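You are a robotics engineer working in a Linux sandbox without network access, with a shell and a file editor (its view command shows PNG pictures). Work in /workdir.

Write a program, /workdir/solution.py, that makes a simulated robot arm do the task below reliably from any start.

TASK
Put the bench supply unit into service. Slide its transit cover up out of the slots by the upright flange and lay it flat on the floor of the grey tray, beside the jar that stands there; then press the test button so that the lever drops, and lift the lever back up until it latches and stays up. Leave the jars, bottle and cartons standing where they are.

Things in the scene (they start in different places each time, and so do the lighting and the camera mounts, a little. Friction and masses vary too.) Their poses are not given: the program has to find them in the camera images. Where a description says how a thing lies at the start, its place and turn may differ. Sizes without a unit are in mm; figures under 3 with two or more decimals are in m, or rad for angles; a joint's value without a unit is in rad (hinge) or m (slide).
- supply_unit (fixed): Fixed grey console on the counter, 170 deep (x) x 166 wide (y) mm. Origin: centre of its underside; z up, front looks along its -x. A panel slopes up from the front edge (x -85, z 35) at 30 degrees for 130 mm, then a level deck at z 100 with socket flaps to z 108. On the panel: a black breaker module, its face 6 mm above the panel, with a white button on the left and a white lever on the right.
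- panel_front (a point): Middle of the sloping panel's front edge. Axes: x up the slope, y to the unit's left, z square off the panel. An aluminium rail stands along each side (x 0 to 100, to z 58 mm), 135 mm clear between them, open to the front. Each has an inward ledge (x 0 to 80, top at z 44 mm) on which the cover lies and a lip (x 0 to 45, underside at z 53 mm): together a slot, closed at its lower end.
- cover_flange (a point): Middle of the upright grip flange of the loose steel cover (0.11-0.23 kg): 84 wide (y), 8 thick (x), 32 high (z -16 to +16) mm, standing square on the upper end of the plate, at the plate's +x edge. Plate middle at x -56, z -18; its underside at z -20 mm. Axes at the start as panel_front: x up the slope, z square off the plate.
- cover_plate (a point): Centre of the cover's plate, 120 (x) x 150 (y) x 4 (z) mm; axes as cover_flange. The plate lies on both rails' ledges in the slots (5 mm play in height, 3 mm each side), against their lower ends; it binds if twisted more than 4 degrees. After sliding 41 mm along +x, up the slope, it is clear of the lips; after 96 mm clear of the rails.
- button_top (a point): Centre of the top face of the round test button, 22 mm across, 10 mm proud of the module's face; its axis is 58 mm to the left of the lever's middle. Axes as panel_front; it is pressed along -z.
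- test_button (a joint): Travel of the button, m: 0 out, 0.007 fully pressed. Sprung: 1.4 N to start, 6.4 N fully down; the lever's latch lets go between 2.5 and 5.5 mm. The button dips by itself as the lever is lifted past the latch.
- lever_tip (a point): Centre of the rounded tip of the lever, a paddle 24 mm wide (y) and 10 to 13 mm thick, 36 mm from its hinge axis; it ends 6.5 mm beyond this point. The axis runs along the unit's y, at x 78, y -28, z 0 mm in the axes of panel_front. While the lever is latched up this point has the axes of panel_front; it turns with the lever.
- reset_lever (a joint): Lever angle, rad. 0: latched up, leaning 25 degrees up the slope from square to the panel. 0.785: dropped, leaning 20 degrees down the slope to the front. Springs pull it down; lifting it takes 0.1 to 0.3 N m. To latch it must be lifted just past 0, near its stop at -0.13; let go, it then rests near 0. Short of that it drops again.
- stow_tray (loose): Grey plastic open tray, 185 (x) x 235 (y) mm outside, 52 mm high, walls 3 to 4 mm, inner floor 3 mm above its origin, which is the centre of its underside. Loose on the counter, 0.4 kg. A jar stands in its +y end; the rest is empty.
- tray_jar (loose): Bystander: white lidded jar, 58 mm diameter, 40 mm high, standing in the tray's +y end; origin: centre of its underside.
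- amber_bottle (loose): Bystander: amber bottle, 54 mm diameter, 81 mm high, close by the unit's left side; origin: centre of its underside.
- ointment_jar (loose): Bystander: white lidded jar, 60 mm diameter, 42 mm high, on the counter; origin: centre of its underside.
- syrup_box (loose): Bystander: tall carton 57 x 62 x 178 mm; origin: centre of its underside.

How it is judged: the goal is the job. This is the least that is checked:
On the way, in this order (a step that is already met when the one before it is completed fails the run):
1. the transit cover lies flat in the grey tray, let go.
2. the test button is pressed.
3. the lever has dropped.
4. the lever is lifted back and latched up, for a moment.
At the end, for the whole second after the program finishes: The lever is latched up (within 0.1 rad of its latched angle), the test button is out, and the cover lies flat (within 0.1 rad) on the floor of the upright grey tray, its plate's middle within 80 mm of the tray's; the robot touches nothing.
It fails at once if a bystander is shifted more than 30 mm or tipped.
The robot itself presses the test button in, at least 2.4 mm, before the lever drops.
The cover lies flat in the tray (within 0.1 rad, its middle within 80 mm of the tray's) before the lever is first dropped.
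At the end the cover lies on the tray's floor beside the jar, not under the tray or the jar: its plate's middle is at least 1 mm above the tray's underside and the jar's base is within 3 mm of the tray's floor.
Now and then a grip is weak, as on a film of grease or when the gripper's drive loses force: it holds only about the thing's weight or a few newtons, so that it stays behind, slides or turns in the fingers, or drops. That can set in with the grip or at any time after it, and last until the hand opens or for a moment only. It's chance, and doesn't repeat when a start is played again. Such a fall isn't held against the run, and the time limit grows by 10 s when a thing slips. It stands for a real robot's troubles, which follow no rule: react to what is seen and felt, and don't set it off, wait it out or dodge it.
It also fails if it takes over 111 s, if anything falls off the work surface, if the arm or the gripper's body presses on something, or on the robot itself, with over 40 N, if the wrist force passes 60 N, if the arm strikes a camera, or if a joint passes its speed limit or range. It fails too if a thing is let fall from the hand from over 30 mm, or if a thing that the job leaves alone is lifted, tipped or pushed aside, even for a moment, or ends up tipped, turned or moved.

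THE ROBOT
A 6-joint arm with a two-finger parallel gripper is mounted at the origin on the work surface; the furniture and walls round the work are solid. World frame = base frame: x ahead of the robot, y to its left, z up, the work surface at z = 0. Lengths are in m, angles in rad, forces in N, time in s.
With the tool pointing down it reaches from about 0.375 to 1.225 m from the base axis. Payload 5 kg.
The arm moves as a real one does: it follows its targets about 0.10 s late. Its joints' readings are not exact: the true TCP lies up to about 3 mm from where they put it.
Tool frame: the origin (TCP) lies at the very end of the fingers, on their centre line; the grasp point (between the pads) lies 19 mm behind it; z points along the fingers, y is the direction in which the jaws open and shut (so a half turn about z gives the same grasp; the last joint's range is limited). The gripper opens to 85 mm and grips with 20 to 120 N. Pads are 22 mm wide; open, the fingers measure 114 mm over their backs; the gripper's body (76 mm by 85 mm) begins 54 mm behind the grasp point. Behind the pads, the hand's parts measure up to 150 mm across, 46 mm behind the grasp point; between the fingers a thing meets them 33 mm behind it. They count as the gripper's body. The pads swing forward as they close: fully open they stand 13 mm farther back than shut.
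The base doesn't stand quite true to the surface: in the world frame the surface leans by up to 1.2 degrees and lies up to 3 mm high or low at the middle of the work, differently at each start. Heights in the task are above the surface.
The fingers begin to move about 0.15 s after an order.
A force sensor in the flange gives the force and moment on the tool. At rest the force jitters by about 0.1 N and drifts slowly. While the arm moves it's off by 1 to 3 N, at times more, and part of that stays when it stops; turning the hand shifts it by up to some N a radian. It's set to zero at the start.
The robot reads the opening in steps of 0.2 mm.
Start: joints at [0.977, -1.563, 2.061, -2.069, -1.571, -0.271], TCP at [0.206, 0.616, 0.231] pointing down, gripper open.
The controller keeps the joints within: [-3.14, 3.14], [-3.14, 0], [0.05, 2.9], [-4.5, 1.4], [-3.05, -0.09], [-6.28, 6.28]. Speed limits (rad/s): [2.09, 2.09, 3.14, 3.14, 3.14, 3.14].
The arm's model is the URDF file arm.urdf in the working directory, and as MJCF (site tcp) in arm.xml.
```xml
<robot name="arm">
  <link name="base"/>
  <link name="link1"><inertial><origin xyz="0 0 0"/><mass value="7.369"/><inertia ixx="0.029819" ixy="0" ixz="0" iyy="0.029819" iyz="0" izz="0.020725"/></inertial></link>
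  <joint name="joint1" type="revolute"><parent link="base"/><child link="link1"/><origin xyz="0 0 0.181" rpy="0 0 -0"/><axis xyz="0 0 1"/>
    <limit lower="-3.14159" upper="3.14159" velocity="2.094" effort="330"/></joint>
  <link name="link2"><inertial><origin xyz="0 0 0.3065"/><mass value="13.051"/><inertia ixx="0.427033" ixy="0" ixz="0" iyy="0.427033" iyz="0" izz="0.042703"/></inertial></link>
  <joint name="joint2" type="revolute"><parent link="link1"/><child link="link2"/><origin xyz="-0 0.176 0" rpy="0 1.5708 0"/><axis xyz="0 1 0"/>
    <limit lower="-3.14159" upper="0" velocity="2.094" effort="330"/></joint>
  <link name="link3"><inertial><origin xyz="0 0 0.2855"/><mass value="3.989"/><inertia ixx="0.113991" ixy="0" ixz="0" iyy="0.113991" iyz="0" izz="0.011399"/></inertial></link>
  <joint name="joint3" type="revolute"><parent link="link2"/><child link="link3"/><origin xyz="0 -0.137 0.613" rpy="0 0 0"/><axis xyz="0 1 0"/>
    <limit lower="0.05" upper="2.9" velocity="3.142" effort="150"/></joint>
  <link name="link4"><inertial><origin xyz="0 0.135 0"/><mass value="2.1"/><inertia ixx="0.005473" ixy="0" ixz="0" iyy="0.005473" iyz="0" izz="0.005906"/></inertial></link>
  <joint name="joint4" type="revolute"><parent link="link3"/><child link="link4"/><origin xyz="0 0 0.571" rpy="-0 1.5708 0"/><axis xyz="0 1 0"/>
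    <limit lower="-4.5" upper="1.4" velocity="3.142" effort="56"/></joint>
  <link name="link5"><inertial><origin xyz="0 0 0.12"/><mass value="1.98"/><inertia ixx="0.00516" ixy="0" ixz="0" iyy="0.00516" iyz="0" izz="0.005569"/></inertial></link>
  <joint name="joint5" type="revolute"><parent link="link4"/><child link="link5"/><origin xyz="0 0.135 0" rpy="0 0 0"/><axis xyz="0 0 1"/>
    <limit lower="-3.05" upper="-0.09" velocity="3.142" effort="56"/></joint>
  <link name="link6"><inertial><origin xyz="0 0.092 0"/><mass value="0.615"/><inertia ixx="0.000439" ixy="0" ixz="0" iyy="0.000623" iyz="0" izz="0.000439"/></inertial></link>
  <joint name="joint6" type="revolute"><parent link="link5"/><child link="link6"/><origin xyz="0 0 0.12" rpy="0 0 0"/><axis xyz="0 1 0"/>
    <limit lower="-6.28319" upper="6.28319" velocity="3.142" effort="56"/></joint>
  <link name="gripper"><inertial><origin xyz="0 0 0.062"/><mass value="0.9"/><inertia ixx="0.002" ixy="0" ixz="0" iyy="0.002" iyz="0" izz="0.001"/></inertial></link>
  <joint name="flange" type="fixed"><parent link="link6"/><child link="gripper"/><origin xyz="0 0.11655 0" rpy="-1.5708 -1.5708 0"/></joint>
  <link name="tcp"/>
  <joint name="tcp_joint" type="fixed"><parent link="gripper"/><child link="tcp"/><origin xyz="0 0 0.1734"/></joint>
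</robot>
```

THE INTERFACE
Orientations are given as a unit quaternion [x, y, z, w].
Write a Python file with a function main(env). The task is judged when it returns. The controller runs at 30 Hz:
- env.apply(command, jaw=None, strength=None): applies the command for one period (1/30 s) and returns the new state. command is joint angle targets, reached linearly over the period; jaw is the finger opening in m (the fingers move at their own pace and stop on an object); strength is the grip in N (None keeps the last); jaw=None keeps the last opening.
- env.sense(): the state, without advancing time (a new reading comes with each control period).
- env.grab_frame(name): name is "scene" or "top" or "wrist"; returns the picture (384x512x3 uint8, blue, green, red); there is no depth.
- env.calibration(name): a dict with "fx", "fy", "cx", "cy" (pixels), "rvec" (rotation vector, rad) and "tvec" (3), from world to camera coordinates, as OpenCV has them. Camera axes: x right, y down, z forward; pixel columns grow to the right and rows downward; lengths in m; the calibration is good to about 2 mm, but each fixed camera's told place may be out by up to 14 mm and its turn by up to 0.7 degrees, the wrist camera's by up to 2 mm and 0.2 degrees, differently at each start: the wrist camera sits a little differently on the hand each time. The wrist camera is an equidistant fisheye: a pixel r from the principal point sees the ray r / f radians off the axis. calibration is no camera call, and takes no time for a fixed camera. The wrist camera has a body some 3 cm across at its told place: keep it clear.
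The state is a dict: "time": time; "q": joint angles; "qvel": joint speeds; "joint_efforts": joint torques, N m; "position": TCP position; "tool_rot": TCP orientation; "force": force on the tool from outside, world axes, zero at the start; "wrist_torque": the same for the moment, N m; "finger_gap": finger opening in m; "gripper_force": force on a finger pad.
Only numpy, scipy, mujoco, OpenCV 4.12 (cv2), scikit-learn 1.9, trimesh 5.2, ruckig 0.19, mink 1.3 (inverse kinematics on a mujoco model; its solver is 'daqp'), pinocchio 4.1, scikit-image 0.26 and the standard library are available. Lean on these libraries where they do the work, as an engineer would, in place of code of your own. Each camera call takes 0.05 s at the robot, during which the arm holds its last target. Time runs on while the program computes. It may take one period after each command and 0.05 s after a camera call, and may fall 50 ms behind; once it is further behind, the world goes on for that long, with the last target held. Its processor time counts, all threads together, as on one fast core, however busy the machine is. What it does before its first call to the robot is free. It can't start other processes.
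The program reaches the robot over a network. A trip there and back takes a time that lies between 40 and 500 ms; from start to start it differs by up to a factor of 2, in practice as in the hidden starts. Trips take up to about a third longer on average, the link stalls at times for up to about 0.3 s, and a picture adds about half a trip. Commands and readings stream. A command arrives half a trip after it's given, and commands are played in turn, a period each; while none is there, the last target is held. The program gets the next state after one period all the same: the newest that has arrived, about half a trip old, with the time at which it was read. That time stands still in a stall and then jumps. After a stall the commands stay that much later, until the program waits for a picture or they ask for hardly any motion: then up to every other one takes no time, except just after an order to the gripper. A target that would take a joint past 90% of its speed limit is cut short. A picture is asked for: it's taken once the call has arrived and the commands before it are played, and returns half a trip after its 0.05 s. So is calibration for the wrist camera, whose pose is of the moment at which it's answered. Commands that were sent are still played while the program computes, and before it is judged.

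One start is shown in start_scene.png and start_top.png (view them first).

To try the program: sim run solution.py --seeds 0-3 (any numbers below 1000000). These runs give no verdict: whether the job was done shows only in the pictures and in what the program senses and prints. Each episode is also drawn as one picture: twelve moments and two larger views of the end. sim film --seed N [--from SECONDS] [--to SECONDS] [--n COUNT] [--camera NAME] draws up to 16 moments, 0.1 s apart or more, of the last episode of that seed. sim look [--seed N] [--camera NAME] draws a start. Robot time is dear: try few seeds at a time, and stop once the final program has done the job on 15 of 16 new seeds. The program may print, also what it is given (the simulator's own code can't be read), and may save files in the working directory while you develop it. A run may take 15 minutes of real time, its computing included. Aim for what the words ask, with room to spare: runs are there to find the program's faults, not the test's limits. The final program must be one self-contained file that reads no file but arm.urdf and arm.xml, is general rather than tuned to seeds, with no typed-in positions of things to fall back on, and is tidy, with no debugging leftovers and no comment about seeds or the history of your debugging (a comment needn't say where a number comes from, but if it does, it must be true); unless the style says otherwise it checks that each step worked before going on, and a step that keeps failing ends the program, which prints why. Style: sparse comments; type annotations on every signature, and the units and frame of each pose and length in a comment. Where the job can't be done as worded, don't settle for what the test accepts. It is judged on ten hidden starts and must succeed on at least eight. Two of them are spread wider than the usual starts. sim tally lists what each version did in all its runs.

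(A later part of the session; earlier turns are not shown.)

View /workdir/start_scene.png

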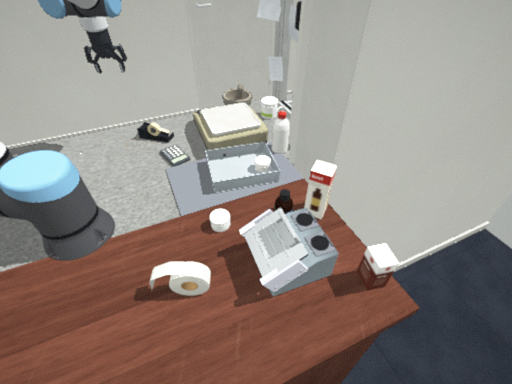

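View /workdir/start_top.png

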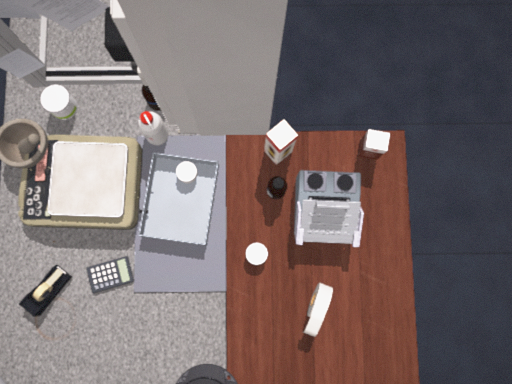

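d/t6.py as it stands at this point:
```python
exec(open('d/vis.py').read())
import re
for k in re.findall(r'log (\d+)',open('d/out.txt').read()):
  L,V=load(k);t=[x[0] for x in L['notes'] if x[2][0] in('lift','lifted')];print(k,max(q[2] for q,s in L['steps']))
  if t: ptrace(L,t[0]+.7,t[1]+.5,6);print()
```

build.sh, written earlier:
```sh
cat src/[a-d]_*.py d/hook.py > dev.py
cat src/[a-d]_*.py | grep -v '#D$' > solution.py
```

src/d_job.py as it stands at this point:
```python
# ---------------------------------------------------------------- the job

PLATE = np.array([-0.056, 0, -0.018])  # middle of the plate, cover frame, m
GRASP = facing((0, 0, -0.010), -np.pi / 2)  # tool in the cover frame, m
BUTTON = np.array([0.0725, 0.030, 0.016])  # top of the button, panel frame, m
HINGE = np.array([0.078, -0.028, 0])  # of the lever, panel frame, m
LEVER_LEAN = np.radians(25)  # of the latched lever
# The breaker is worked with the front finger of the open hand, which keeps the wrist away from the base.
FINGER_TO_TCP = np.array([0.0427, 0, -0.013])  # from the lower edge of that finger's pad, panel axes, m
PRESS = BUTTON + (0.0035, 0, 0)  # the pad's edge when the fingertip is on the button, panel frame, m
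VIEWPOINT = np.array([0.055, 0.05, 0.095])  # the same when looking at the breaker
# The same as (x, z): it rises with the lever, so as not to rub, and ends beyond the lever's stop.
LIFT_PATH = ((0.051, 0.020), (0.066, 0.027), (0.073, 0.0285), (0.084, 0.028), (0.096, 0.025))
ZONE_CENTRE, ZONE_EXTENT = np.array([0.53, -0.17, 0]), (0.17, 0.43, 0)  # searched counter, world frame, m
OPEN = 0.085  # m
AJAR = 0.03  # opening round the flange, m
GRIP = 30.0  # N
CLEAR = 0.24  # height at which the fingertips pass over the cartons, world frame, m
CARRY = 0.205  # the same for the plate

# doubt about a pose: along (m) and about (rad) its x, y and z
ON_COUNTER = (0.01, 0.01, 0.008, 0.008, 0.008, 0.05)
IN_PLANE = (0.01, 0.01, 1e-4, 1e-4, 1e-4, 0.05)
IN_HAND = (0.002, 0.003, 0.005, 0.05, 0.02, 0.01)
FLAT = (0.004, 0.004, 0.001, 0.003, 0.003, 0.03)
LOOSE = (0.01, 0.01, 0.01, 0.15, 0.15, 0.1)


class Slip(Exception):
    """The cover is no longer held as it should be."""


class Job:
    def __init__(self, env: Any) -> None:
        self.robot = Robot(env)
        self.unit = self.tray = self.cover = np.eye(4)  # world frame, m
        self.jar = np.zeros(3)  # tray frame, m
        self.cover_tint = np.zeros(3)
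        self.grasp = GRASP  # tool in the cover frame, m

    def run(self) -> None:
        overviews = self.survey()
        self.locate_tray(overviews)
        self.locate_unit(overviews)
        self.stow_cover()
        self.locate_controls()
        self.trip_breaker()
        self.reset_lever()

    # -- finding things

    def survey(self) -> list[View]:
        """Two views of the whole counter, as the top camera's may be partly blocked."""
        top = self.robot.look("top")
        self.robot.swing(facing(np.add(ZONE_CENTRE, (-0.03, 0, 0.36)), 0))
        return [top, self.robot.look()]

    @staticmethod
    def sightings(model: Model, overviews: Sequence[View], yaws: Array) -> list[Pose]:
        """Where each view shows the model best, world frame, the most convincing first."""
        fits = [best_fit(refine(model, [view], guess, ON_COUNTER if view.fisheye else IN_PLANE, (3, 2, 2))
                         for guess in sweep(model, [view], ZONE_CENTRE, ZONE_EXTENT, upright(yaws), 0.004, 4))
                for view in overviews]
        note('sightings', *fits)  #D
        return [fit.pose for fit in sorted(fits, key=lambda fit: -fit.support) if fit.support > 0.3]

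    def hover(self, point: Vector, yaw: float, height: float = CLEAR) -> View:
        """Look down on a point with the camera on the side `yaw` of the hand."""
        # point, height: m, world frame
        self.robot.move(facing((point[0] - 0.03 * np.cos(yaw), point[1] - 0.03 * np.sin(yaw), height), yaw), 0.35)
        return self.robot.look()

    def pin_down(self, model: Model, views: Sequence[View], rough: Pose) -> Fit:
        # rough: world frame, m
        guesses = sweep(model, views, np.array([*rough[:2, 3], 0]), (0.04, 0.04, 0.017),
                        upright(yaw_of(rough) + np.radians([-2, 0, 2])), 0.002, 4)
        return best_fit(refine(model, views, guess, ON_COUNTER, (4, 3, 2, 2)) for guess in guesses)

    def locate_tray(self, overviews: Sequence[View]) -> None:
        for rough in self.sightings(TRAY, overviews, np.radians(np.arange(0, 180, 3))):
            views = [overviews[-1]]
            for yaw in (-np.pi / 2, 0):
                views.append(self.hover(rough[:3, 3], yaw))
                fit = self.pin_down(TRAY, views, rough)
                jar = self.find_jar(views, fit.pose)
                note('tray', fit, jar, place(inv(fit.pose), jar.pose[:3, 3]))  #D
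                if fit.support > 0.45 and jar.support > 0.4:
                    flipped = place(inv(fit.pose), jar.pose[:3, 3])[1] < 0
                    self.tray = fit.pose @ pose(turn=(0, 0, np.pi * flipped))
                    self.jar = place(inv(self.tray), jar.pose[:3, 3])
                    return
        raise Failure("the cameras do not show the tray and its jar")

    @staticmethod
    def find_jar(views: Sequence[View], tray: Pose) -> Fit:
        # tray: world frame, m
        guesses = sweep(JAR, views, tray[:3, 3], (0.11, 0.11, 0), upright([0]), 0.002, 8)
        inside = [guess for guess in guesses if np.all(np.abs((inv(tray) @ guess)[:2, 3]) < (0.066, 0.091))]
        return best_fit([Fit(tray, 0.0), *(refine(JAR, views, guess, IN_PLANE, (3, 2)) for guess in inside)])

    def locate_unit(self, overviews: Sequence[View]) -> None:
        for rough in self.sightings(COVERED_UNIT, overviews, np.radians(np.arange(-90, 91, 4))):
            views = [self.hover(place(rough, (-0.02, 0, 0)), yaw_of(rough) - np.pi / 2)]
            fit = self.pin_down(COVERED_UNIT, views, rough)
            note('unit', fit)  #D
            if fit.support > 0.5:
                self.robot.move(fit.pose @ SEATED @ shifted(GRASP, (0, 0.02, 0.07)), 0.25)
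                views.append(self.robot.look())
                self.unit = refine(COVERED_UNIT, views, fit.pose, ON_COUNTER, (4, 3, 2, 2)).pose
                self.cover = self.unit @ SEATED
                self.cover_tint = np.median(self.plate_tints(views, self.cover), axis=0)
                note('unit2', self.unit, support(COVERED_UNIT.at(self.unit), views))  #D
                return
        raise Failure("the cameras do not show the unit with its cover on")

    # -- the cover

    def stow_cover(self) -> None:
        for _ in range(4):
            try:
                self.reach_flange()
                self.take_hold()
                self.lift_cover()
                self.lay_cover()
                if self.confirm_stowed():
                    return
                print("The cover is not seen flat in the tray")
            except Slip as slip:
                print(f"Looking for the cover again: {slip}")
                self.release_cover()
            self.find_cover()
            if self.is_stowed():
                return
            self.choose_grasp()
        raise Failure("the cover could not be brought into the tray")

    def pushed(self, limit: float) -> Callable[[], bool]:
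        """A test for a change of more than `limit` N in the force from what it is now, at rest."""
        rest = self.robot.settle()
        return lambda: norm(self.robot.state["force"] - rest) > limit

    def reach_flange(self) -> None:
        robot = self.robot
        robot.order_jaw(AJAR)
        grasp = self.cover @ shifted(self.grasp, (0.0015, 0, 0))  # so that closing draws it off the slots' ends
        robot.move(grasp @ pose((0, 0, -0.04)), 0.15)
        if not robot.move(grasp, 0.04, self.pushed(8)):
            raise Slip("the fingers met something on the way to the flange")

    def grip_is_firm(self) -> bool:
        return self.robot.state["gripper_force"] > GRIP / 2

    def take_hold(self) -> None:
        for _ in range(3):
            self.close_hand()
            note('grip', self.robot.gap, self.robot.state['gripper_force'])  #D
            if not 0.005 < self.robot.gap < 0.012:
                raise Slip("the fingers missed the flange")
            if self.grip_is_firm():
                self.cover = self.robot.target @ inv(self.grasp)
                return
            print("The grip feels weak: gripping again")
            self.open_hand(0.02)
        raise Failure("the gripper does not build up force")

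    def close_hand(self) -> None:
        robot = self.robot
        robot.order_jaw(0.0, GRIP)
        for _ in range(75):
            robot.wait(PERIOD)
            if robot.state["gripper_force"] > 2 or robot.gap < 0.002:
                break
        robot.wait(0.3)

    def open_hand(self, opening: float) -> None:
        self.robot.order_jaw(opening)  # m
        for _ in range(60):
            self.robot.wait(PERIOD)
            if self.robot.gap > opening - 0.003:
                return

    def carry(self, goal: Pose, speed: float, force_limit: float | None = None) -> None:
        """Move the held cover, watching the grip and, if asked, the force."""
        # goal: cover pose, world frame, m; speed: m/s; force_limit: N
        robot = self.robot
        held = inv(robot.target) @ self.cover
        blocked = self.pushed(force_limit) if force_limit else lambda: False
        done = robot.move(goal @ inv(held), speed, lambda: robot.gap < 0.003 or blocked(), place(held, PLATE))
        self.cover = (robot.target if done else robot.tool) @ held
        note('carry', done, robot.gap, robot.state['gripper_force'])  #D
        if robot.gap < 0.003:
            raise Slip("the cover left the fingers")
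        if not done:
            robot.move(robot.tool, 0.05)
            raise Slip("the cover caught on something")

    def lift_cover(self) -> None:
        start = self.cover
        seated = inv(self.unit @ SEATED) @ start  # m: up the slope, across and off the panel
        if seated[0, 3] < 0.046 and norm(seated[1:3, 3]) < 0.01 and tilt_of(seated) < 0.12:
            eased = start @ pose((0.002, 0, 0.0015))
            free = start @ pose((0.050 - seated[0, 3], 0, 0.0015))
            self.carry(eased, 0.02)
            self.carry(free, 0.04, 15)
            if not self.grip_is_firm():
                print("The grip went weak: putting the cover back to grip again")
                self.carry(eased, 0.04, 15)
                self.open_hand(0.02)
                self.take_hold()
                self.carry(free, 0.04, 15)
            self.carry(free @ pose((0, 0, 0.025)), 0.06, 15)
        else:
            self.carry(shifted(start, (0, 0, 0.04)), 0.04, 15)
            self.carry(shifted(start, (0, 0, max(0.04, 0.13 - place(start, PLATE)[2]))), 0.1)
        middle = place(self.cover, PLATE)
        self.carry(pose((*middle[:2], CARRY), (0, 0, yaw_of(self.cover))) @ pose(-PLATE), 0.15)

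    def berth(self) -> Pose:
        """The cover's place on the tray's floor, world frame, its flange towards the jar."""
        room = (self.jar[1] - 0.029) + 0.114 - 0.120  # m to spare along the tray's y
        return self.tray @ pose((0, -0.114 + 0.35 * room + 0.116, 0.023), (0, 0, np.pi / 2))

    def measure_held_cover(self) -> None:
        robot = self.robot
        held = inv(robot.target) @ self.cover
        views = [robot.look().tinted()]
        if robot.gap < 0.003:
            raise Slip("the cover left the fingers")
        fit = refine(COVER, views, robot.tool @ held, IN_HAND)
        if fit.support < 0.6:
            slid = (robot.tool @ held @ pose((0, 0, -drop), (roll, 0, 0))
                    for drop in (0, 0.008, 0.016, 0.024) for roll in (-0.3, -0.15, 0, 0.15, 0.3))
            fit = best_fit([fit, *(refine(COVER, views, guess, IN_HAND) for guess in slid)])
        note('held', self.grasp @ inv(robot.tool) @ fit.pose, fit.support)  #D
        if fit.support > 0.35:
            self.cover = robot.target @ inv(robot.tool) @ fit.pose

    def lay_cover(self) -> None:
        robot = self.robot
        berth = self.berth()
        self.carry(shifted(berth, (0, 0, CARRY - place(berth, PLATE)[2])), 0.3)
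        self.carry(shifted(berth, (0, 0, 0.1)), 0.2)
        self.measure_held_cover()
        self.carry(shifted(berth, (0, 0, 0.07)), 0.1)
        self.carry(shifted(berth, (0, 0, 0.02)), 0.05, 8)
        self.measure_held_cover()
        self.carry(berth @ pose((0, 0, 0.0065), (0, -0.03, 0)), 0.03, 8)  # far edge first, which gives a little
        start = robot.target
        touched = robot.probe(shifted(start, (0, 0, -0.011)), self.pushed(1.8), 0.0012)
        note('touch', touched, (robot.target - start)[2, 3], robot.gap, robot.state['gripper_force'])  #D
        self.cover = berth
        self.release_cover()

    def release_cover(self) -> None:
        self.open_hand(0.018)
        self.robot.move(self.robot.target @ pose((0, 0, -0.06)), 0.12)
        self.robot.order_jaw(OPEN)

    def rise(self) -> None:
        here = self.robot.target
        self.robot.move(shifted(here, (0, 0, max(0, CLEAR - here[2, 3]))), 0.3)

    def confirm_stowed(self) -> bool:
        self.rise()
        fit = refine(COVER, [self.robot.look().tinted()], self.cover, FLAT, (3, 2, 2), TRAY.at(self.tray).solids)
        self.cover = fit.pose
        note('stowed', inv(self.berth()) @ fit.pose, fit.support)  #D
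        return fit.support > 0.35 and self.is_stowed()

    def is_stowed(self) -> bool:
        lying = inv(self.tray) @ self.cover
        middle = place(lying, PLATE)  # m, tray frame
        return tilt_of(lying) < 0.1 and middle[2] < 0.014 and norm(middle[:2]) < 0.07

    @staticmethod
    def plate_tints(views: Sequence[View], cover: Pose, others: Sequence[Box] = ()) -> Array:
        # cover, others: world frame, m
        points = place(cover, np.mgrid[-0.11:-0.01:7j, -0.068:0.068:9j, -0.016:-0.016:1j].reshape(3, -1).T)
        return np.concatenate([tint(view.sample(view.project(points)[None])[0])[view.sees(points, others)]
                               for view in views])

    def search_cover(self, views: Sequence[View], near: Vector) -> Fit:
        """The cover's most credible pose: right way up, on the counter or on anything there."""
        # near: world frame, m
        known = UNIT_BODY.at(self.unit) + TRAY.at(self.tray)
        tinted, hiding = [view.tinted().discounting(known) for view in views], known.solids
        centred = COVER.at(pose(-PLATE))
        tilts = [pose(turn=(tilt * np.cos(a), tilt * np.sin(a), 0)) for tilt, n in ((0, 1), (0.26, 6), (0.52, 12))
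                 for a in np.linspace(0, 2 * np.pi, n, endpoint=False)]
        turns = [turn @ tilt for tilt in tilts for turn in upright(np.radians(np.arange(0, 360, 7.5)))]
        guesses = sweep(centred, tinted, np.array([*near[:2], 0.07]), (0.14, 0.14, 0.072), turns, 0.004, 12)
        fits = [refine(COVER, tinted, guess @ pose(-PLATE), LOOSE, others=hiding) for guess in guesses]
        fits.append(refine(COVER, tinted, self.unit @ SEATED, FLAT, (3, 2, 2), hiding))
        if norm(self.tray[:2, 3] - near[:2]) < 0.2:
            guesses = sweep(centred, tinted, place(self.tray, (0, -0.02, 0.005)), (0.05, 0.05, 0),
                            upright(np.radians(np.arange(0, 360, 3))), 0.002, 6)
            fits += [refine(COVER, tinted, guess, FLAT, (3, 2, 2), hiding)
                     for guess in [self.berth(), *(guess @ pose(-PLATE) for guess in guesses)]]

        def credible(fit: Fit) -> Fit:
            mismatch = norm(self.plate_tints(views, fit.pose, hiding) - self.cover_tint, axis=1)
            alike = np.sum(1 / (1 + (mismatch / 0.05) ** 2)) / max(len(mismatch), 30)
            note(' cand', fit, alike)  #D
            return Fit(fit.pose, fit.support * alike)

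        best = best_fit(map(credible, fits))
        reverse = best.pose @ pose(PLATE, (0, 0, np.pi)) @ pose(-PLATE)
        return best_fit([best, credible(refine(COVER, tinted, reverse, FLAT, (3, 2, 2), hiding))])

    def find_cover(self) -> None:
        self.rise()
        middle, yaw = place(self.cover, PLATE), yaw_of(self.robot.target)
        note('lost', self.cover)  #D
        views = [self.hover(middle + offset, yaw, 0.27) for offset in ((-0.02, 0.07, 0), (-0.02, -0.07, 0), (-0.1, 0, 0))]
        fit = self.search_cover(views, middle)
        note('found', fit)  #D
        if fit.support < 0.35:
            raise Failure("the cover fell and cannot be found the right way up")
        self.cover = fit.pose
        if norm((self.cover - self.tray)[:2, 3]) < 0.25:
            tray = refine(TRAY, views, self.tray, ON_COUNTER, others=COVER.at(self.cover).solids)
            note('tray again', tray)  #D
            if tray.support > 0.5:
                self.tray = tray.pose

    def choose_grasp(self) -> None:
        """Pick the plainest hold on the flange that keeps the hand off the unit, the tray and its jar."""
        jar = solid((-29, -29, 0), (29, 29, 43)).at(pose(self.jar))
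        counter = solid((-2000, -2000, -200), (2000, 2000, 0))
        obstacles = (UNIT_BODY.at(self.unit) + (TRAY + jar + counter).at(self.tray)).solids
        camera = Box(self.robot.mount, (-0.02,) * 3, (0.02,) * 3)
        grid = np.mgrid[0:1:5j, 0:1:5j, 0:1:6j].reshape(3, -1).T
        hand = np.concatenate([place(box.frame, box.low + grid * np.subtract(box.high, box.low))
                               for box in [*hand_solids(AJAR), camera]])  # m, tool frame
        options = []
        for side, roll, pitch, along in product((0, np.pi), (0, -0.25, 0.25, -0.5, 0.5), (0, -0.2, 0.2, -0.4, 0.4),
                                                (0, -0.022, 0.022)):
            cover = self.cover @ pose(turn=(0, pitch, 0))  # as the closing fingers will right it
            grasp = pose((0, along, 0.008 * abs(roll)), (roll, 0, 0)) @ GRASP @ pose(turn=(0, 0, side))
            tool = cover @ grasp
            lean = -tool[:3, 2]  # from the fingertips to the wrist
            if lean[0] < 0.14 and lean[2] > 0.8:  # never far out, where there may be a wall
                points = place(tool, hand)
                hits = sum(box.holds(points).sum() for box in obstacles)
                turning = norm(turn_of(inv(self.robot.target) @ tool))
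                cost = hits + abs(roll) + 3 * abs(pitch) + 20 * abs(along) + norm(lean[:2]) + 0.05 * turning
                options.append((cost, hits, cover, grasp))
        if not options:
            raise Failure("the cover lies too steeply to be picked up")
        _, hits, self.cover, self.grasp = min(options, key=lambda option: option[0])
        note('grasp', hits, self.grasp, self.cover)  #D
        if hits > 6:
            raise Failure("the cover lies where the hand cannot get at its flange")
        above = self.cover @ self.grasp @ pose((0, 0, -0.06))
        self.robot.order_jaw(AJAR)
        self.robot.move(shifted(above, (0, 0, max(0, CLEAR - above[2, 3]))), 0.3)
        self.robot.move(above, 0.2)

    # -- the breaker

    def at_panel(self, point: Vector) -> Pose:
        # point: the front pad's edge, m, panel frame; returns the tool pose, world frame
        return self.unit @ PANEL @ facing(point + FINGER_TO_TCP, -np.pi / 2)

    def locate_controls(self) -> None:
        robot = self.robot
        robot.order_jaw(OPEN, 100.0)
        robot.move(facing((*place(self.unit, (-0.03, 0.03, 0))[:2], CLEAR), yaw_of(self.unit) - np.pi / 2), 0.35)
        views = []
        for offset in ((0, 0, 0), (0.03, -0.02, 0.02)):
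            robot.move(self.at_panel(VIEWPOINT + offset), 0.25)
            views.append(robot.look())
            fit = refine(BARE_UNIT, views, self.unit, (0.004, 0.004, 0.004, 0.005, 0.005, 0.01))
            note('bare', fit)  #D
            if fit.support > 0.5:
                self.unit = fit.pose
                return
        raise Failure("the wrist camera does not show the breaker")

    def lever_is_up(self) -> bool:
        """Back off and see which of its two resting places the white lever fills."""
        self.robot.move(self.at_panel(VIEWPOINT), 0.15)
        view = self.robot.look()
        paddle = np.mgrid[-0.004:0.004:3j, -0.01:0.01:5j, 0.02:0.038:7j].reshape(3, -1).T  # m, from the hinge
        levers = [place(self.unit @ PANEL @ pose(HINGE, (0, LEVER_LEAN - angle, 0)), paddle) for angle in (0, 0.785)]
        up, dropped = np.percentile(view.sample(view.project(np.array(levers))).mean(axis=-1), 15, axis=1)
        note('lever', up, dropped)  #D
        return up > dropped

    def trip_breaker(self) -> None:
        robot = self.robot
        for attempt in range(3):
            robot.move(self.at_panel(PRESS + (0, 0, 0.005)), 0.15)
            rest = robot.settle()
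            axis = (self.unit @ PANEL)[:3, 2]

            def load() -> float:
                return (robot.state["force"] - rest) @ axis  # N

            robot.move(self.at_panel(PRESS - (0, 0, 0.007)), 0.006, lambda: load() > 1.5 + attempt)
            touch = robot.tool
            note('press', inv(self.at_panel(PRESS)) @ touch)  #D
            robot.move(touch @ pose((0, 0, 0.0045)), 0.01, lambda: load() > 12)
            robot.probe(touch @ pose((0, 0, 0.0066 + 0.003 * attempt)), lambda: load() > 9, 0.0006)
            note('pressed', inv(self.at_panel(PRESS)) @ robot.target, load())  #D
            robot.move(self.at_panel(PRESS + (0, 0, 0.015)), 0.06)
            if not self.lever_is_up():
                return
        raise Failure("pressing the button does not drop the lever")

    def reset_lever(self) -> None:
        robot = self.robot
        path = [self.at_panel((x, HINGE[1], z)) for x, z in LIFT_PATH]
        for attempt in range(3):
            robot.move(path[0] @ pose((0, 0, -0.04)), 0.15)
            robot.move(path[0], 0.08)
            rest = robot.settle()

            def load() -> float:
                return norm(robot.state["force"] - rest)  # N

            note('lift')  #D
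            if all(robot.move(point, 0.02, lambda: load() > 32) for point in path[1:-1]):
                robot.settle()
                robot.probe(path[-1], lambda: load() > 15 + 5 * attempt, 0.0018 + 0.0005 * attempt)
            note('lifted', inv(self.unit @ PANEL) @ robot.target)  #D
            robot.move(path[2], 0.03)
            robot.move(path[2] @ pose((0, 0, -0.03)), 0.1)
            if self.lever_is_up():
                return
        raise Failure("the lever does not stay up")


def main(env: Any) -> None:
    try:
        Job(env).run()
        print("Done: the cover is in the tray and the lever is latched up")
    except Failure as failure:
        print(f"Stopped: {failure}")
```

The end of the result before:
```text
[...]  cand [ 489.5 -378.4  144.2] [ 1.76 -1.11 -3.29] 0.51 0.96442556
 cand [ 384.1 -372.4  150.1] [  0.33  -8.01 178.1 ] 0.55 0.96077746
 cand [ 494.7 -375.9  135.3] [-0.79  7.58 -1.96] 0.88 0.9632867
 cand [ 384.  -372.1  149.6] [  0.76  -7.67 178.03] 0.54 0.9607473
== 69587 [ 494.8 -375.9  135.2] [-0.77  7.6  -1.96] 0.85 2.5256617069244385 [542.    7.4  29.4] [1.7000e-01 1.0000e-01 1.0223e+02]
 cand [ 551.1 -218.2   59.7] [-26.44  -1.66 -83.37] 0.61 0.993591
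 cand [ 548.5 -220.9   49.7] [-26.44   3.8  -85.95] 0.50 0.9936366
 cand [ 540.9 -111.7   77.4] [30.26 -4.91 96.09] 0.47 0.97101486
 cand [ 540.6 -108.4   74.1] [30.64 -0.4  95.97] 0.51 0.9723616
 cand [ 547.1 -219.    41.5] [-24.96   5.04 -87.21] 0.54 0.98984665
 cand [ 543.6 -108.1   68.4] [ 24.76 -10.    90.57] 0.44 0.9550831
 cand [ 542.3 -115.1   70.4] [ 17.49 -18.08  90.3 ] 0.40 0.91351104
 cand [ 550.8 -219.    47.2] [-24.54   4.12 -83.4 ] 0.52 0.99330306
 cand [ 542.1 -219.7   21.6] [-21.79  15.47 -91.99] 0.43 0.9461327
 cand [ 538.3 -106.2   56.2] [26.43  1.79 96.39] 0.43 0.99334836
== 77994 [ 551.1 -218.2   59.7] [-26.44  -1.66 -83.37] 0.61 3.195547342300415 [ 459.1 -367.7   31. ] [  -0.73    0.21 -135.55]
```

```bash
cd /workdir; python - <<'E'
def rep(a,b):
    global s
    assert a in s,a
    s=s.replace(a,b)
s=open('src/d_job.py').read()
rep('''class Job:''','''class Snag(Slip):
    """The held cover has run into something."""


class Job:''')
rep('raise Slip("the cover caught on something")','raise Snag("the cover caught on something")')
rep("""            self.find_cover()
            if self.is_stowed():
                return
            self.choose_grasp()
""","""            views = self.find_cover()
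            if self.is_stowed():
                return
            self.approach_fallen_cover(views)
""")
a=s.index("    def lay_cover");b=s.index("    def release_cover")
s=s[:a]+'''    def lay_cover(self) -> None:
        berth = self.berth()
        self.carry(shifted(berth, (0, 0, CARRY - place(berth, PLATE)[2])), 0.3)
        for _ in range(3):
            try:
                self.lower_cover(berth)
                break
            except Snag as snag:
                print(f"Lifting and lowering again: {snag}")
                self.carry(shifted(self.cover, (0, 0, 0.05)), 0.1)
        else:
            raise Failure("the cover does not go down on to the tray's floor")
        self.cover = berth
        self.release_cover()

    def lower_cover(self, berth: Pose) -> None:
        # berth: world frame, m
        robot = self.robot
        self.carry(shifted(berth, (0, 0, 0.1)), 0.2)
        self.measure_held_cover()
        self.carry(shifted(berth, (0, 0, 0.07)), 0.1)
        self.carry(shifted(berth, (0, 0, 0.02)), 0.05, 8)
        self.measure_held_cover()
        self.carry(berth @ pose((0, 0, 0.0065), (0, -0.03, 0)), 0.03, 8)  # far edge first, which gives a little
        start = robot.target  #D
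        touched = robot.probe(shifted(robot.target, (0, 0, -0.015)), self.pushed(1.8), 0.0012)
        note('touch', touched, (robot.target - start)[2, 3], robot.gap, robot.state['gripper_force'])  #D
        if not touched:
            raise Slip("the cover was not felt to touch the floor")

'''+s[b:]
rep("def find_cover(self) -> None:","def find_cover(self) -> list[View]:")
rep("""                self.tray = tray.pose

""","""                self.tray = tray.pose
        return views

    def approach_fallen_cover(self, views: Sequence[View]) -> None:
        robot = self.robot
        robot.order_jaw(AJAR)
        cover, grasp = self.choose_grasp(grasp_sides=(0, np.pi))
        above = cover @ grasp @ pose((0, 0, -0.07))
        robot.move(shifted(above, (0, 0, max(0, CLEAR - above[2, 3]))), 0.3)
        robot.move(above, 0.2)
        views = [view.tinted() for view in (*views, robot.look())]
        hiding = (UNIT_BODY.at(self.unit) + TRAY.at(self.tray)).solids
        fit = best_fit(refine(COVER, views, shifted(self.cover, (0, 0, dz)), LOOSE, others=hiding)
                       for dz in (0, -0.008, 0.008))
        note('closer', fit)  #D
        self.cover = fit.pose
        self.cover, self.grasp = self.choose_grasp(grasp_sides=(0 if grasp[1, 0] < 0 else np.pi,))

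""")
rep('''    def choose_grasp(self) -> None:
        """Pick the plainest hold on the flange that keeps the hand off the unit, the tray and its jar."""
''','''    def choose_grasp(self, grasp_sides: Sequence[float]) -> tuple[Pose, Pose]:
        """The plainest hold on the flange that keeps the hand off the unit, the tray and its jar."""
        # returns the cover as the closing fingers will right it (world frame) and the tool in its frame, m
''')
rep("product((0, np.pi), (0, -0.25, 0.25, -0.5, 0.5), (0, -0.2, 0.2, -0.4, 0.4),\n                                                (0, -0.022, 0.022)):","product(grasp_sides, (0, -0.25, 0.25, -0.5, 0.5),\n                                                (0, -0.2, 0.2, -0.4, 0.4), (0, -0.022, 0.022)):")
rep("  # as the closing fingers will right it\n","\n")
rep("0.008 * abs(roll))","0.002 + 0.008 * abs(roll) + 0.015 * abs(pitch))")
a=s.index("        _, hits, self.cover, self.grasp");b=s.index("    # -- the breaker")
s=s[:a]+'''        _, hits, cover, grasp = min(options, key=lambda option: option[0])
        note('grasp', hits, grasp, cover)  #D
        if hits > 6:
            raise Failure("the cover lies where the hand cannot get at its flange")
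        return cover, grasp

'''+s[b:]
open('src/d_job.py','w').write(s)
E
sh build.sh; echo 0 > d/drop.txt; sim run dev.py --seeds 121,136,140,11 | grep -vE "carry True|cand" | tee d/out.txt; python d/t6.py | awk 'NF<3 || $2>"[ 80"' | head -120
```

```text
seed 121: ran (63.0 s, 2.21 s of it while the program computed)
  peaks (forces smoothed over 0.04 s; joint_speed as a share of its limit): {'wrist_N': 20.95, 'joint_speed': 0.53}
  printed:
      3.1 sightings [ 487.7 -292.7    0. ][-0.  -0.   5.9] s=0.84 [ 498.1 -281.4    6.9][-0.   0.4  6.6] s=0.78
      5.8 tray [ 496.1 -281.6    7.6][ 0.2 -0.7  6.6] s=0.70 [ 512.5 -361.3    7.6][ 0.  0. -0.] s=0.65 [ 0.0072 -0.0811  0.0002]
      5.8 sightings [506.3 -38.6   0. ][-0.   0.  -0.1] s=0.86 [514.6 -30.7   9.5][-0.1  0.3  0.6] s=0.90
      9.3 unit [513.8 -30.4   7.7][0.1 0.5 0.8] s=0.87
     11.6 unit2 [513.5 -30.1   7. ][0.3 0.6 0.8] 0.8115
     16.0 grip 0.0074 34.8621
     23.9 held [-0.7  0.7  0.5][-0.3 -0.2  0. ] 0.8554
     27.5 held [-0.8  0.7  0.5][-0.4 -0.3  0.1] 0.8372
     32.0 touch True -0.0039 0.0074 34.8599
     34.9 stowed [ 2.  -0.9 -0.5][-0.  -0.  -0.5] 0.5215
     38.4 bare [513.2 -30.1   7.1][0.2 0.2 0.7] s=0.90
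     42.1 press [ 0.  -0.   0.4][ 0.  0. -0.]
     45.0 pressed [ 0. -0.  7.][ 0.  0. -0.] 5.5496
     47.0 lever 53.39404 182.79437
     50.2 lift
     57.6 lifted [132.4 -28.   13.6][-180.   -0.  -90.]
     61.0 lever 224.472 33.872017
    Done: the cover is in the tray and the lever is latched up
    log 83370
seed 136: ran (60.1 s, 2.06 s of it while the program computed)
  peaks (forces smoothed over 0.04 s; joint_speed as a share of its limit): {'wrist_N': 18.91, 'joint_speed': 0.53}
  printed:
      2.9 sightings [ 451.  -433.1    0. ][ 0.  -0.  -1.9] s=0.41 [ 4.375e+02 -4.494e+02  1.000e-01][ 0.  -0.  -1.7] s=0.80
      5.6 tray [ 438.5 -448.7    1.6][ 0.  -0.7 -1.7] s=0.74 [ 435.6 -529.2    1.6][-0. -0.  0.] s=0.71 [-0.0006 -0.0806  0.    ]
      5.6 sightings [614.4 -84.6   0. ][ 0.   0.  -1.4] s=0.85 [599.4 -99.2   4.3][ 0.1  0.4 -1.6] s=0.92
      9.3 unit [ 602.4 -103.1    4.4][ 0.1  0.2 -1.5] s=0.87
     11.5 unit2 [ 602.4 -103.1    4.3][ 0.1  0.2 -1.5] 0.8579
     15.8 grip 0.0074 35.0537
     23.7 held [2.1 0.6 1.8][-0.  -0.5 -0. ] 0.8526
     27.3 held [2.1 0.6 2.1][ 0.1 -0.5  0. ] 0.8065
     30.7 touch True -0.0011 0.0074 34.7053
     33.7 stowed [ 1.4 -1.3 -0.5][-0.  -0.  -0.5] 0.721
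     37.3 bare [ 602.1 -102.7    5.9][ 0.2  0.1 -1.6] s=0.90
     40.7 press [ 0.  -0.  -1.3][ 0.  0. -0.]
     43.5 pressed [ 0.  -0.   5.3][ 0.  0. -0.] 5.2303
     45.6 lever 60.126255 222.38405
     48.8 lift
     55.0 lifted [129.1 -28.   14.4][-180.   -0.  -90.]
     58.1 lever 169.16646 54.098133
    Done: the cover is in the tray and the lever is latched up
    log 77831
seed 140: ran (63.65 s, 2.26 s of it while the program computed)
  peaks (forces smoothed over 0.04 s; joint_speed as a share of its limit): {'wrist_N': 17.55, 'joint_speed': 0.65}
  printed:
      3.1 sightings [ 482.1 -257.7    0. ][  0.    0.  144.8] s=0.68 [ 486.4 -261.8    8.5][ 6.000e-01 -1.000e-01  1.445e+02] s=0.92
      5.8 tray [ 486.1 -263.1    7.7][  0.3  -0.2 144.6] s=0.81 [ 526.  -194.6    7.7][ 0. -0. -0.] s=0.71 [ 0.0072 -0.079   0.0003]
      5.8 sightings [567.1  43.6   0. ][  0.    0.  -18.4] s=0.81 [571.7  37.4   5.1][ -0.3   0.7 -18.6] s=0.80
      9.6 unit [575.1  34.8   5. ][ -0.3   0.4 -18.4] s=0.86
     12.0 unit2 [575.1  35.1   4.3][ -0.1   0.3 -18.4] 0.8
     16.3 grip 0.0074 34.9159
     24.6 held [1.  1.1 0.2][-1.1  0.1  0.1] 0.8971
     28.4 held [ 0.8  1.2 -0.7][-1.3  0.4  0.2] 0.7441
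     32.8 touch True -0.0037 0.0074 34.7147
     35.7 stowed [ 1.7 -1.7 -0.5][-0.  -0.  -0.2] 0.7606
     39.2 bare [574.5  35.1   5.2][ -0.2   0.3 -18.4] s=0.86
     42.8 press [-0.  -0.   0.1][ 0. -0. -0.]
     45.6 pressed [-0.  -0.   6.7][ 0. -0. -0.] 6.4417
     47.7 lever 40.849594 243.47247
     50.9 lift
     58.4 lifted [130.4 -28.   14.1][-180.    0.  -90.]
     61.6 lever 186.39049 37.211613
    Done: the cover is in the tray and the lever is latched up
    log 88788
seed 11: ran (72.48 s, 2.15 s of it while the program computed)
  peaks (forces smoothed over 0.04 s; joint_speed as a share of its limit): {'wrist_N': 18.42, 'joint_speed': 0.53}
  printed:
      3.5 sightings [ 384.6 -461.     0. ][ 0.   0.  96.3] s=0.77 [ 399.  -461.8    5. ][-0.2  0.8 96.5] s=0.96
      6.5 tray [ 398.5 -458.     6.9][ 0.1  0.5 96.5] s=0.83 [ 326.6 -483.2    6.9][-0. -0. -0.] s=0.71 [-0.0169  0.0742 -0.0003]
      6.5 sightings [478.7 -15.1   0. ][ -0.    0.  -48.6] s=0.84 [492.2 -16.8   2. ][  0.2  -0.  -48.3] s=0.90
     10.8 unit [496.4 -15.1   1.9][ -0.3  -0.3 -48.3] s=0.90
     13.4 unit2 [496.7 -15.4   1.9][ -0.2  -0.6 -48.4] 0.846
     18.4 grip 0.0074 34.8095
     27.1 held [-0.   0.  -0.1][-0.1  0.1  0. ] 0.8845
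     31.3 held [-0.4  0.3 -2.3][-0.4  0.7 -0.1] 0.8438
     37.8 touch True -0.0058 0.0074 34.6204
     40.9 stowed [ 0.9 -0.2 -2.5][-0.1 -0.1  0.2] 0.7371
     45.1 bare [496.8 -15.4   2.5][ -0.1  -0.7 -48.2] s=0.92
     49.2 press [-0.  -0.  -0.7][ 0. -0.  0.]
     52.5 pressed [-0.  -0.   5.8][ 0. -0.  0.] 5.3537
     54.6 lever 39.75334 236.31358
     58.1 lift
     66.9 lifted [131.3 -28.   13.8][-180.    0.  -90.]
     70.1 lever 183.89288 54.03296
    Done: the cover is in the tray and the lever is latched up
    log 4609
seed 11 drawn, picture: /workdir/pics/film_21_11.png
seed 121 drawn, picture: /workdir/pics/film_21_121.png
seed 136 drawn, picture: /workdir/pics/film_21_136.png
seed 140 drawn, picture: /workdir/pics/film_21_140.png
4 run
83370 2.7329261711734594

77831 2.584397242453516

88788 2.6330616267957208

4609 2.7140048176860816
```

```bash
cd /workdir; python d/t6.py | sed -n '1,45p'; sed -i 's/np.array(\[0.53, -0.17, 0\]), (0.17, 0.43, 0)/np.array([0.51, -0.17, 0]), (0.21, 0.46, 0)/; s/(-0.03, 0, 0.36)/(0, 0, 0.36)/' src/d_job.py; sh build.sh
echo "(5,.7,.0095,.35)" > d/drop.txt; sim run dev.py --seeds 10,12 | grep -vE "carry True|cand|sightings"; echo "(7,.2,.0095,.35)" > d/drop.txt; sim run dev.py --seeds 13 | grep -vE "carry True|cand|sightings";echo "(4,.4,.0095,.35)" > d/drop.txt; sim run dev.py --seeds 14 | grep -vE "carry True|cand|sightings"
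```

View /workdir/pics/film_21_11.png

```text
83370 2.7329261711734594
51.07 [ 55.3 -28.   22. ] [0. 0. 0.] 85.0 0.0
51.26 [ 58.7 -28.   23.6] [-0.4 -0.3  0.1] 85.0 0.2
51.47 [ 62.  -27.9  25.2] [-3.2 -2.1 -0.5] 85.0 1.6
51.62 [ 64.3 -27.9  26.2] [-3.2 -1.8 -1.5] 85.0 1.4
51.86 [ 65.6 -27.9  26.9] [-2.7 -1.6 -1.5] 85.0 1.4
52.07 [ 65.7 -27.9  26.9] [-2.2 -1.4 -1.1] 85.0 1.5
52.23 [ 66.6 -27.9  27.1] [-3.7 -1.5  1.6] 85.0 2.0
52.46 [ 70.  -27.9  27.8] [-4.2 -1.6  4. ] 85.0 2.3
52.66 [ 72.2 -27.9  28.3] [-3.8 -0.9  1.8] 85.0 2.0
52.84 [ 72.6 -27.9  28.4] [-3.6 -1.6  1.5] 85.0 1.9
53.07 [ 73.4 -27.9  28.4] [-4.5 -1.2  4.3] 85.0 2.1
53.26 [ 75.7 -27.9  28.2] [-7.8 -1.7  5.5] 85.0 3.8
53.42 [ 78.4 -27.8  27.9] [-10.6  -2.3   6.4] 85.0 5.7
53.66 [ 82.  -27.8  27.7] [-5.9 -2.3  1.2] 85.0 2.9
53.80 [ 83.2 -27.8  27.8] [-5.7 -1.7 -0.7] 85.0 2.6
54.00 [ 83.2 -27.8  27.7] [-5.7 -1.6 -1. ] 85.0 2.5
54.22 [ 83.2 -27.8  27.7] [-5.5 -1.6 -0.9] 85.0 2.5
54.45 [ 83.7 -27.8  27.7] [-5.1 -1.7 -0.8] 85.0 2.1
54.62 [ 84.6 -27.8  27.6] [-2.6 -0.2 -0.3] 85.0 1.1
54.84 [ 84.8 -27.8  27.5] [-3.5 -0.4  0.1] 85.0 1.4
54.98 [ 85.3 -27.8  27.3] [-4.9 -0.1  1.5] 85.0 2.5
55.24 [ 85.9 -27.8  27.2] [-5.3 -0.2  2. ] 85.0 2.6
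55.37 [ 86.  -27.8  27.1] [-5.7 -0.1  1.9] 85.0 2.6
55.66 [ 86.9 -27.8  26.9] [-5.1 -0.8  1.2] 85.0 2.6
55.85 [ 87.2 -27.8  26.8] [-5.4 -0.9  1.5] 85.0 2.6
56.07 [ 87.8 -27.8  26.6] [-5.3 -0.9  0.5] 85.0 2.6
56.24 [ 88.2 -27.8  26.5] [-5.3 -0.9  0.6] 85.0 2.5
56.46 [ 88.6 -27.8  26.4] [-5.8 -0.8 -0.1] 85.0 2.5
56.62 [ 89.1 -27.8  26.3] [-6.2 -1.2 -0.6] 85.0 2.6
56.87 [ 89.3 -27.7  26.1] [-9.7 -1.8  3.5] 85.0 5.1
57.06 [ 89.5 -27.7  25.9] [-12.4  -2.4   7.3] 85.0 7.4
57.27 [ 89.6 -27.7  25.8] [-14.7  -2.9   9.8] 85.0 9.0
57.44 [ 89.7 -27.7  25.7] [-16.   -2.7  11.9] 85.0 10.1
57.64 [ 89.7 -27.7  25.7] [-16.   -2.8  12.1] 85.0 10.1
57.84 [ 89.2 -27.8  26.1] [-8.1 -2.1  3.1] 85.0 4.3
58.07 [ 88.9 -27.8  26.3] [-5.5 -1.   0.3] 85.0 2.4

77831 2.584397242453516
49.55 [ 52.6 -28.   20.8] [0. 0. 0.] 85.0 0.0
49.78 [ 56.3 -28.   22.5] [-2.5 -0.8 -1.5] 85.0 1.3
49.98 [ 59.6 -27.9  24.1] [-2.7 -1.9 -2. ] 85.0 1.5
50.17 [ 62.9 -27.9  25.6] [-2.8 -0.5 -1.5] 85.0 1.5
50.37 [ 65.1 -27.9  26.6] [-2.5 -1.  -2.7] 85.0 1.5
50.58 [ 65.6 -27.8  26.8] [-2.9 -0.7 -2.6] 85.0 1.5
seed 10: ran (95.12 s, 6.64 s of it while the program computed)
  peaks (forces smoothed over 0.04 s; joint_speed as a share of its limit): {'wrist_N': 19.66, 'joint_speed': 0.53}
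  printed:
      6.0 tray [ 471.3 -356.3    3.2][  0.3  -0.2 134.6] s=0.72 [ 402.  -399.2    3.2][ 0.  -0.   0.1] s=0.83 [ 0.0182  0.0795 -0.0004]
     10.2 unit [591.3  10.1   6.8][ -0.1   0.8 -20.8] s=0.82
     13.0 unit2 [590.3   9.5   7.5][ -0.5   1.  -20.9] 0.8255
     17.9 grip 0.0074 34.7259
     24.1 FORCED DROP
     25.1 carry False 0.0023 0.0
    Looking for the cover again: the cover left the fingers
     27.1 lost [ 507.4 -285.4  223.1][-2.000e-01 -1.000e-01 -1.028e+02]
     32.4 found [ 563.4 -225.9   53.8][-23.6  -0.5 -91.9] s=0.83
     32.4 tray again [ 470.5 -360.4    7.6][  0.5  -1.1 134.5] s=0.77
     36.6 grasp 0 [ 0.   4.8 -2.8][180.   28.6 -90. ] [ 563.4 -225.9   53.8][-23.6  -0.5 -91.9]
     39.0 closer [ 563.4 -225.8   53.9][-23.6  -0.5 -91.9] s=0.73
     39.0 grasp 0 [ 0.   4.8 -2.8][180.   28.6 -90. ] [ 563.4 -225.8   53.9][-23.6  -0.5 -91.9]
     44.3 grip 0.0074 29.1864
     50.2 held [1.7 3.1 0.4][-1.   0.1 -0. ] 0.788
     55.0 held [2.  3.9 0.6][-0.7  0.2 -0.2] 0.6991
     60.9 touch True -0.0052 0.0074 29.9912
     64.0 stowed [ 2.1 -1.1 -0.6][ 0. -0. -0.] 0.6164
     67.9 bare [590.7  10.    8.2][ -0.4   0.8 -21. ] s=0.91
     72.0 press [-0.  -0.  -1.4][ 0. -0. -0.]
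     75.3 pressed [-0.  -0.   5.2][ 0. -0. -0.] 5.8636
     77.5 lever 42.67411 218.4243
     81.2 lift
     89.5 lifted [129.2 -28.   14.4][-180.    0.  -90.]
     92.7 lever 171.83482 42.59649
    Done: the cover is in the tray and the lever is latched up
    log 77994
seed 12: ran (90.42 s, 5.48 s of it while the program computed)
  peaks (forces smoothed over 0.04 s; joint_speed as a share of its limit): {'wrist_N': 18.94, 'joint_speed': 0.71}
  printed:
      5.9 tray [554.   54.3  10. ][  0.4   0.6 166.9] s=0.70 [550.2 134.4  10. ][-0.  0.  0.] s=0.71 [ 0.0218 -0.0771  0.0008]
      9.9 unit [ 513.5 -406.4   11.7][ -0.2  -0.6 -28.1] s=0.89
     12.2 unit2 [ 513.5 -406.2   11.1][ -0.1  -0.7 -28. ] 0.8062
     16.9 grip 0.0074 34.7833
     22.9 FORCED DROP
     23.9 carry False 0.0005 0.0
    Looking for the cover again: the cover left the fingers
     25.8 lost [569.4 -89.2 223.1][-0.5 -0.  40.7]
     30.6 found [ 581.2 -161.5   29.9][-0.5 -1.  21.2] s=0.84
     30.6 tray again [551.6  56.4   9. ][ -0.3  -0.7 -13. ] s=0.86
     34.3 grasp 0 [ 0.  0. -8.][180.   0. -90.] [ 581.2 -161.5   29.9][-0.5 -1.  21.2]
     37.0 closer [ 581.1 -161.5   30. ][-0.7 -0.7 21.1] s=0.89
     37.0 grasp 0 [ 0.  0. -8.][180.   0. -90.] [ 581.1 -161.5   30. ][-0.7 -0.7 21.1]
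     41.8 grip 0.0074 31.8406
     48.2 held [ 0.1 -0.5 -1.6][-0.3  0.2  0.2] 0.8642
     52.1 held [ 0.5 -0.6 -0.3][ 0.1 -0.1 -0.2] 0.887
     57.3 touch True -0.0049 0.0074 32.2672
     60.3 stowed [ 0.7 -0.2 -1.5][ 0.  -0.1  0.1] 0.8001
     64.2 bare [ 512.7 -405.7   11.5][ -0.2  -0.8 -28.1] s=0.87
     68.3 press [ 0.  -0.   0.7][ 0.  0. -0.]
     71.5 pressed [ 0.  -0.   7.3][ 0.  0. -0.] 5.4863
     73.7 lever 53.208893 253.11131
     77.2 lift
     84.8 lifted [131.6 -28.   13.8][-180.   -0.  -90.]
     88.1 lever 207.4117 36.64325
    Done: the cover is in the tray and the lever is latched up
    log 63108
seed 10 drawn, picture: /workdir/pics/film_23_10.png
seed 12 drawn, picture: /workdir/pics/film_23_12.png
2 run
seed 13: ran (68.69 s, 6.01 s of it while the program computed)
  peaks (forces smoothed over 0.04 s; joint_speed as a share of its limit): {'wrist_N': 21.98, 'joint_speed': 0.71}
  printed:
      5.9 tray [582.7  48.3   9.4][ 1.000e-01 -1.000e-01  1.631e+02] s=0.81 [600.9 125.9   9.4][-0. -0. -0.] s=0.81 [ 0.005  -0.0795  0.0002]
      9.7 unit [ 477.2 -333.3    7. ][ -0.5   0.9 -36.3] s=0.88
     12.2 unit2 [ 477.4 -332.8    5.9][ -0.2   0.9 -36.3] 0.7781
     17.0 grip 0.0079 3.152
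    The grip feels weak: gripping again
     18.6 grip 0.0074 34.8082
     26.9 held [-0.7  1.2  0.2][-0.5 -0.1 -0. ] 0.8652
     27.8 FORCED DROP
     29.0 carry False 0.0 0.0
    Looking for the cover again: the cover left the fingers
     31.4 lost [587.8  65.2 102.3][ 0.1  0.1 73.1]
     35.9 found [585.6  61.8  29.3][ 1.6 -0.4 68.3] s=0.74
     35.9 tray again [583.2  48.6   9.4][ -0.1   0.3 -16.9] s=0.82
     43.4 bare [ 476.8 -332.3    6.3][ -0.3   0.9 -36.4] s=0.87
     47.4 press [ 0.  -0.   1.2][ 0.  0. -0.]
     50.5 pressed [ 0.  -0.   7.8][ 0.  0. -0.] 6.1217
     52.7 lever 70.223656 249.78047
     55.9 lift
     63.3 lifted [132.7 -28.   13.5][-180.   -0.  -90.]
     66.6 lever 216.65088 70.4366
    Done: the cover is in the tray and the lever is latched up
    log 51318
seed 13 drawn, picture: /workdir/pics/film_24_13.png
1 run
seed 14: ran (82.86 s, 5.5 s of it while the program computed)
  peaks (forces smoothed over 0.04 s; joint_speed as a share of its limit): {'wrist_N': 22.12, 'joint_speed': 0.7}
  printed:
      5.6 tray [571.1  37.4   8.2][  0.6   0.4 176. ] s=0.69 [593.2 112.1   8.2][-0. -0.  0.] s=0.67 [-0.0169 -0.0761  0.0006]
      9.2 unit [ 461.8 -306.1    7.2][ -0.3  -0.2 -10.4] s=0.89
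     11.6 unit2 [ 461.9 -306.5    6.9][ -0.6  -0.5 -10.5] 0.8669
     16.0 grip 0.0074 34.7042
     20.3 FORCED DROP
     21.5 carry False 0.0014 0.0
    Looking for the cover again: the cover left the fingers
     23.4 lost [ 492.4 -310.4  221. ][ -0.1  -4.5 -10.2]
     28.0 found [ 510.8 -314.   135.4][ -0.2   5.4 -10.9] s=0.77
     31.6 grasp 0 [ 0.  0. -8.][180.   0. -90.] [ 510.8 -314.   135.4][ -0.2   5.4 -10.9]
     33.7 closer [ 510.3 -314.2  136.3][ -0.6   5.5 -11.3] s=0.82
     33.7 grasp 0 [ 0.  0. -8.][180.   0. -90.] [ 510.3 -314.2  136.3][ -0.6   5.5 -11.3]
     38.3 grip 0.0074 33.7822
     43.7 held [-0.   0.4 -0.3][ 0.2 -0.2  0.1] 0.782
     47.4 held [-0.   0.3  0.4][ 0.3 -0.5 -0.1] 0.8
     52.6 touch True -0.0061 0.0074 34.2053
     55.6 stowed [ 1.7 -0.1 -1. ][-0.  -0.1 -0.1] 0.534
     59.1 bare [ 461.6 -306.     7.4][ -0.4  -0.7 -10.6] s=0.91
     62.7 press [ 0.  -0.   0.2][ 0.  0. -0.]
     65.5 pressed [ 0.  -0.   6.8][ 0.  0. -0.] 5.8355
     67.6 lever 70.94237 221.1946
     70.7 lift
     77.5 lifted [131.9 -28.   13.7][-180.   -0.  -90.]
     80.7 lever 191.92477 67.47464
    Done: the cover is in the tray and the lever is latched up
    log 4024
seed 14 drawn, picture: /workdir/pics/film_25_14.png
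1 run
```

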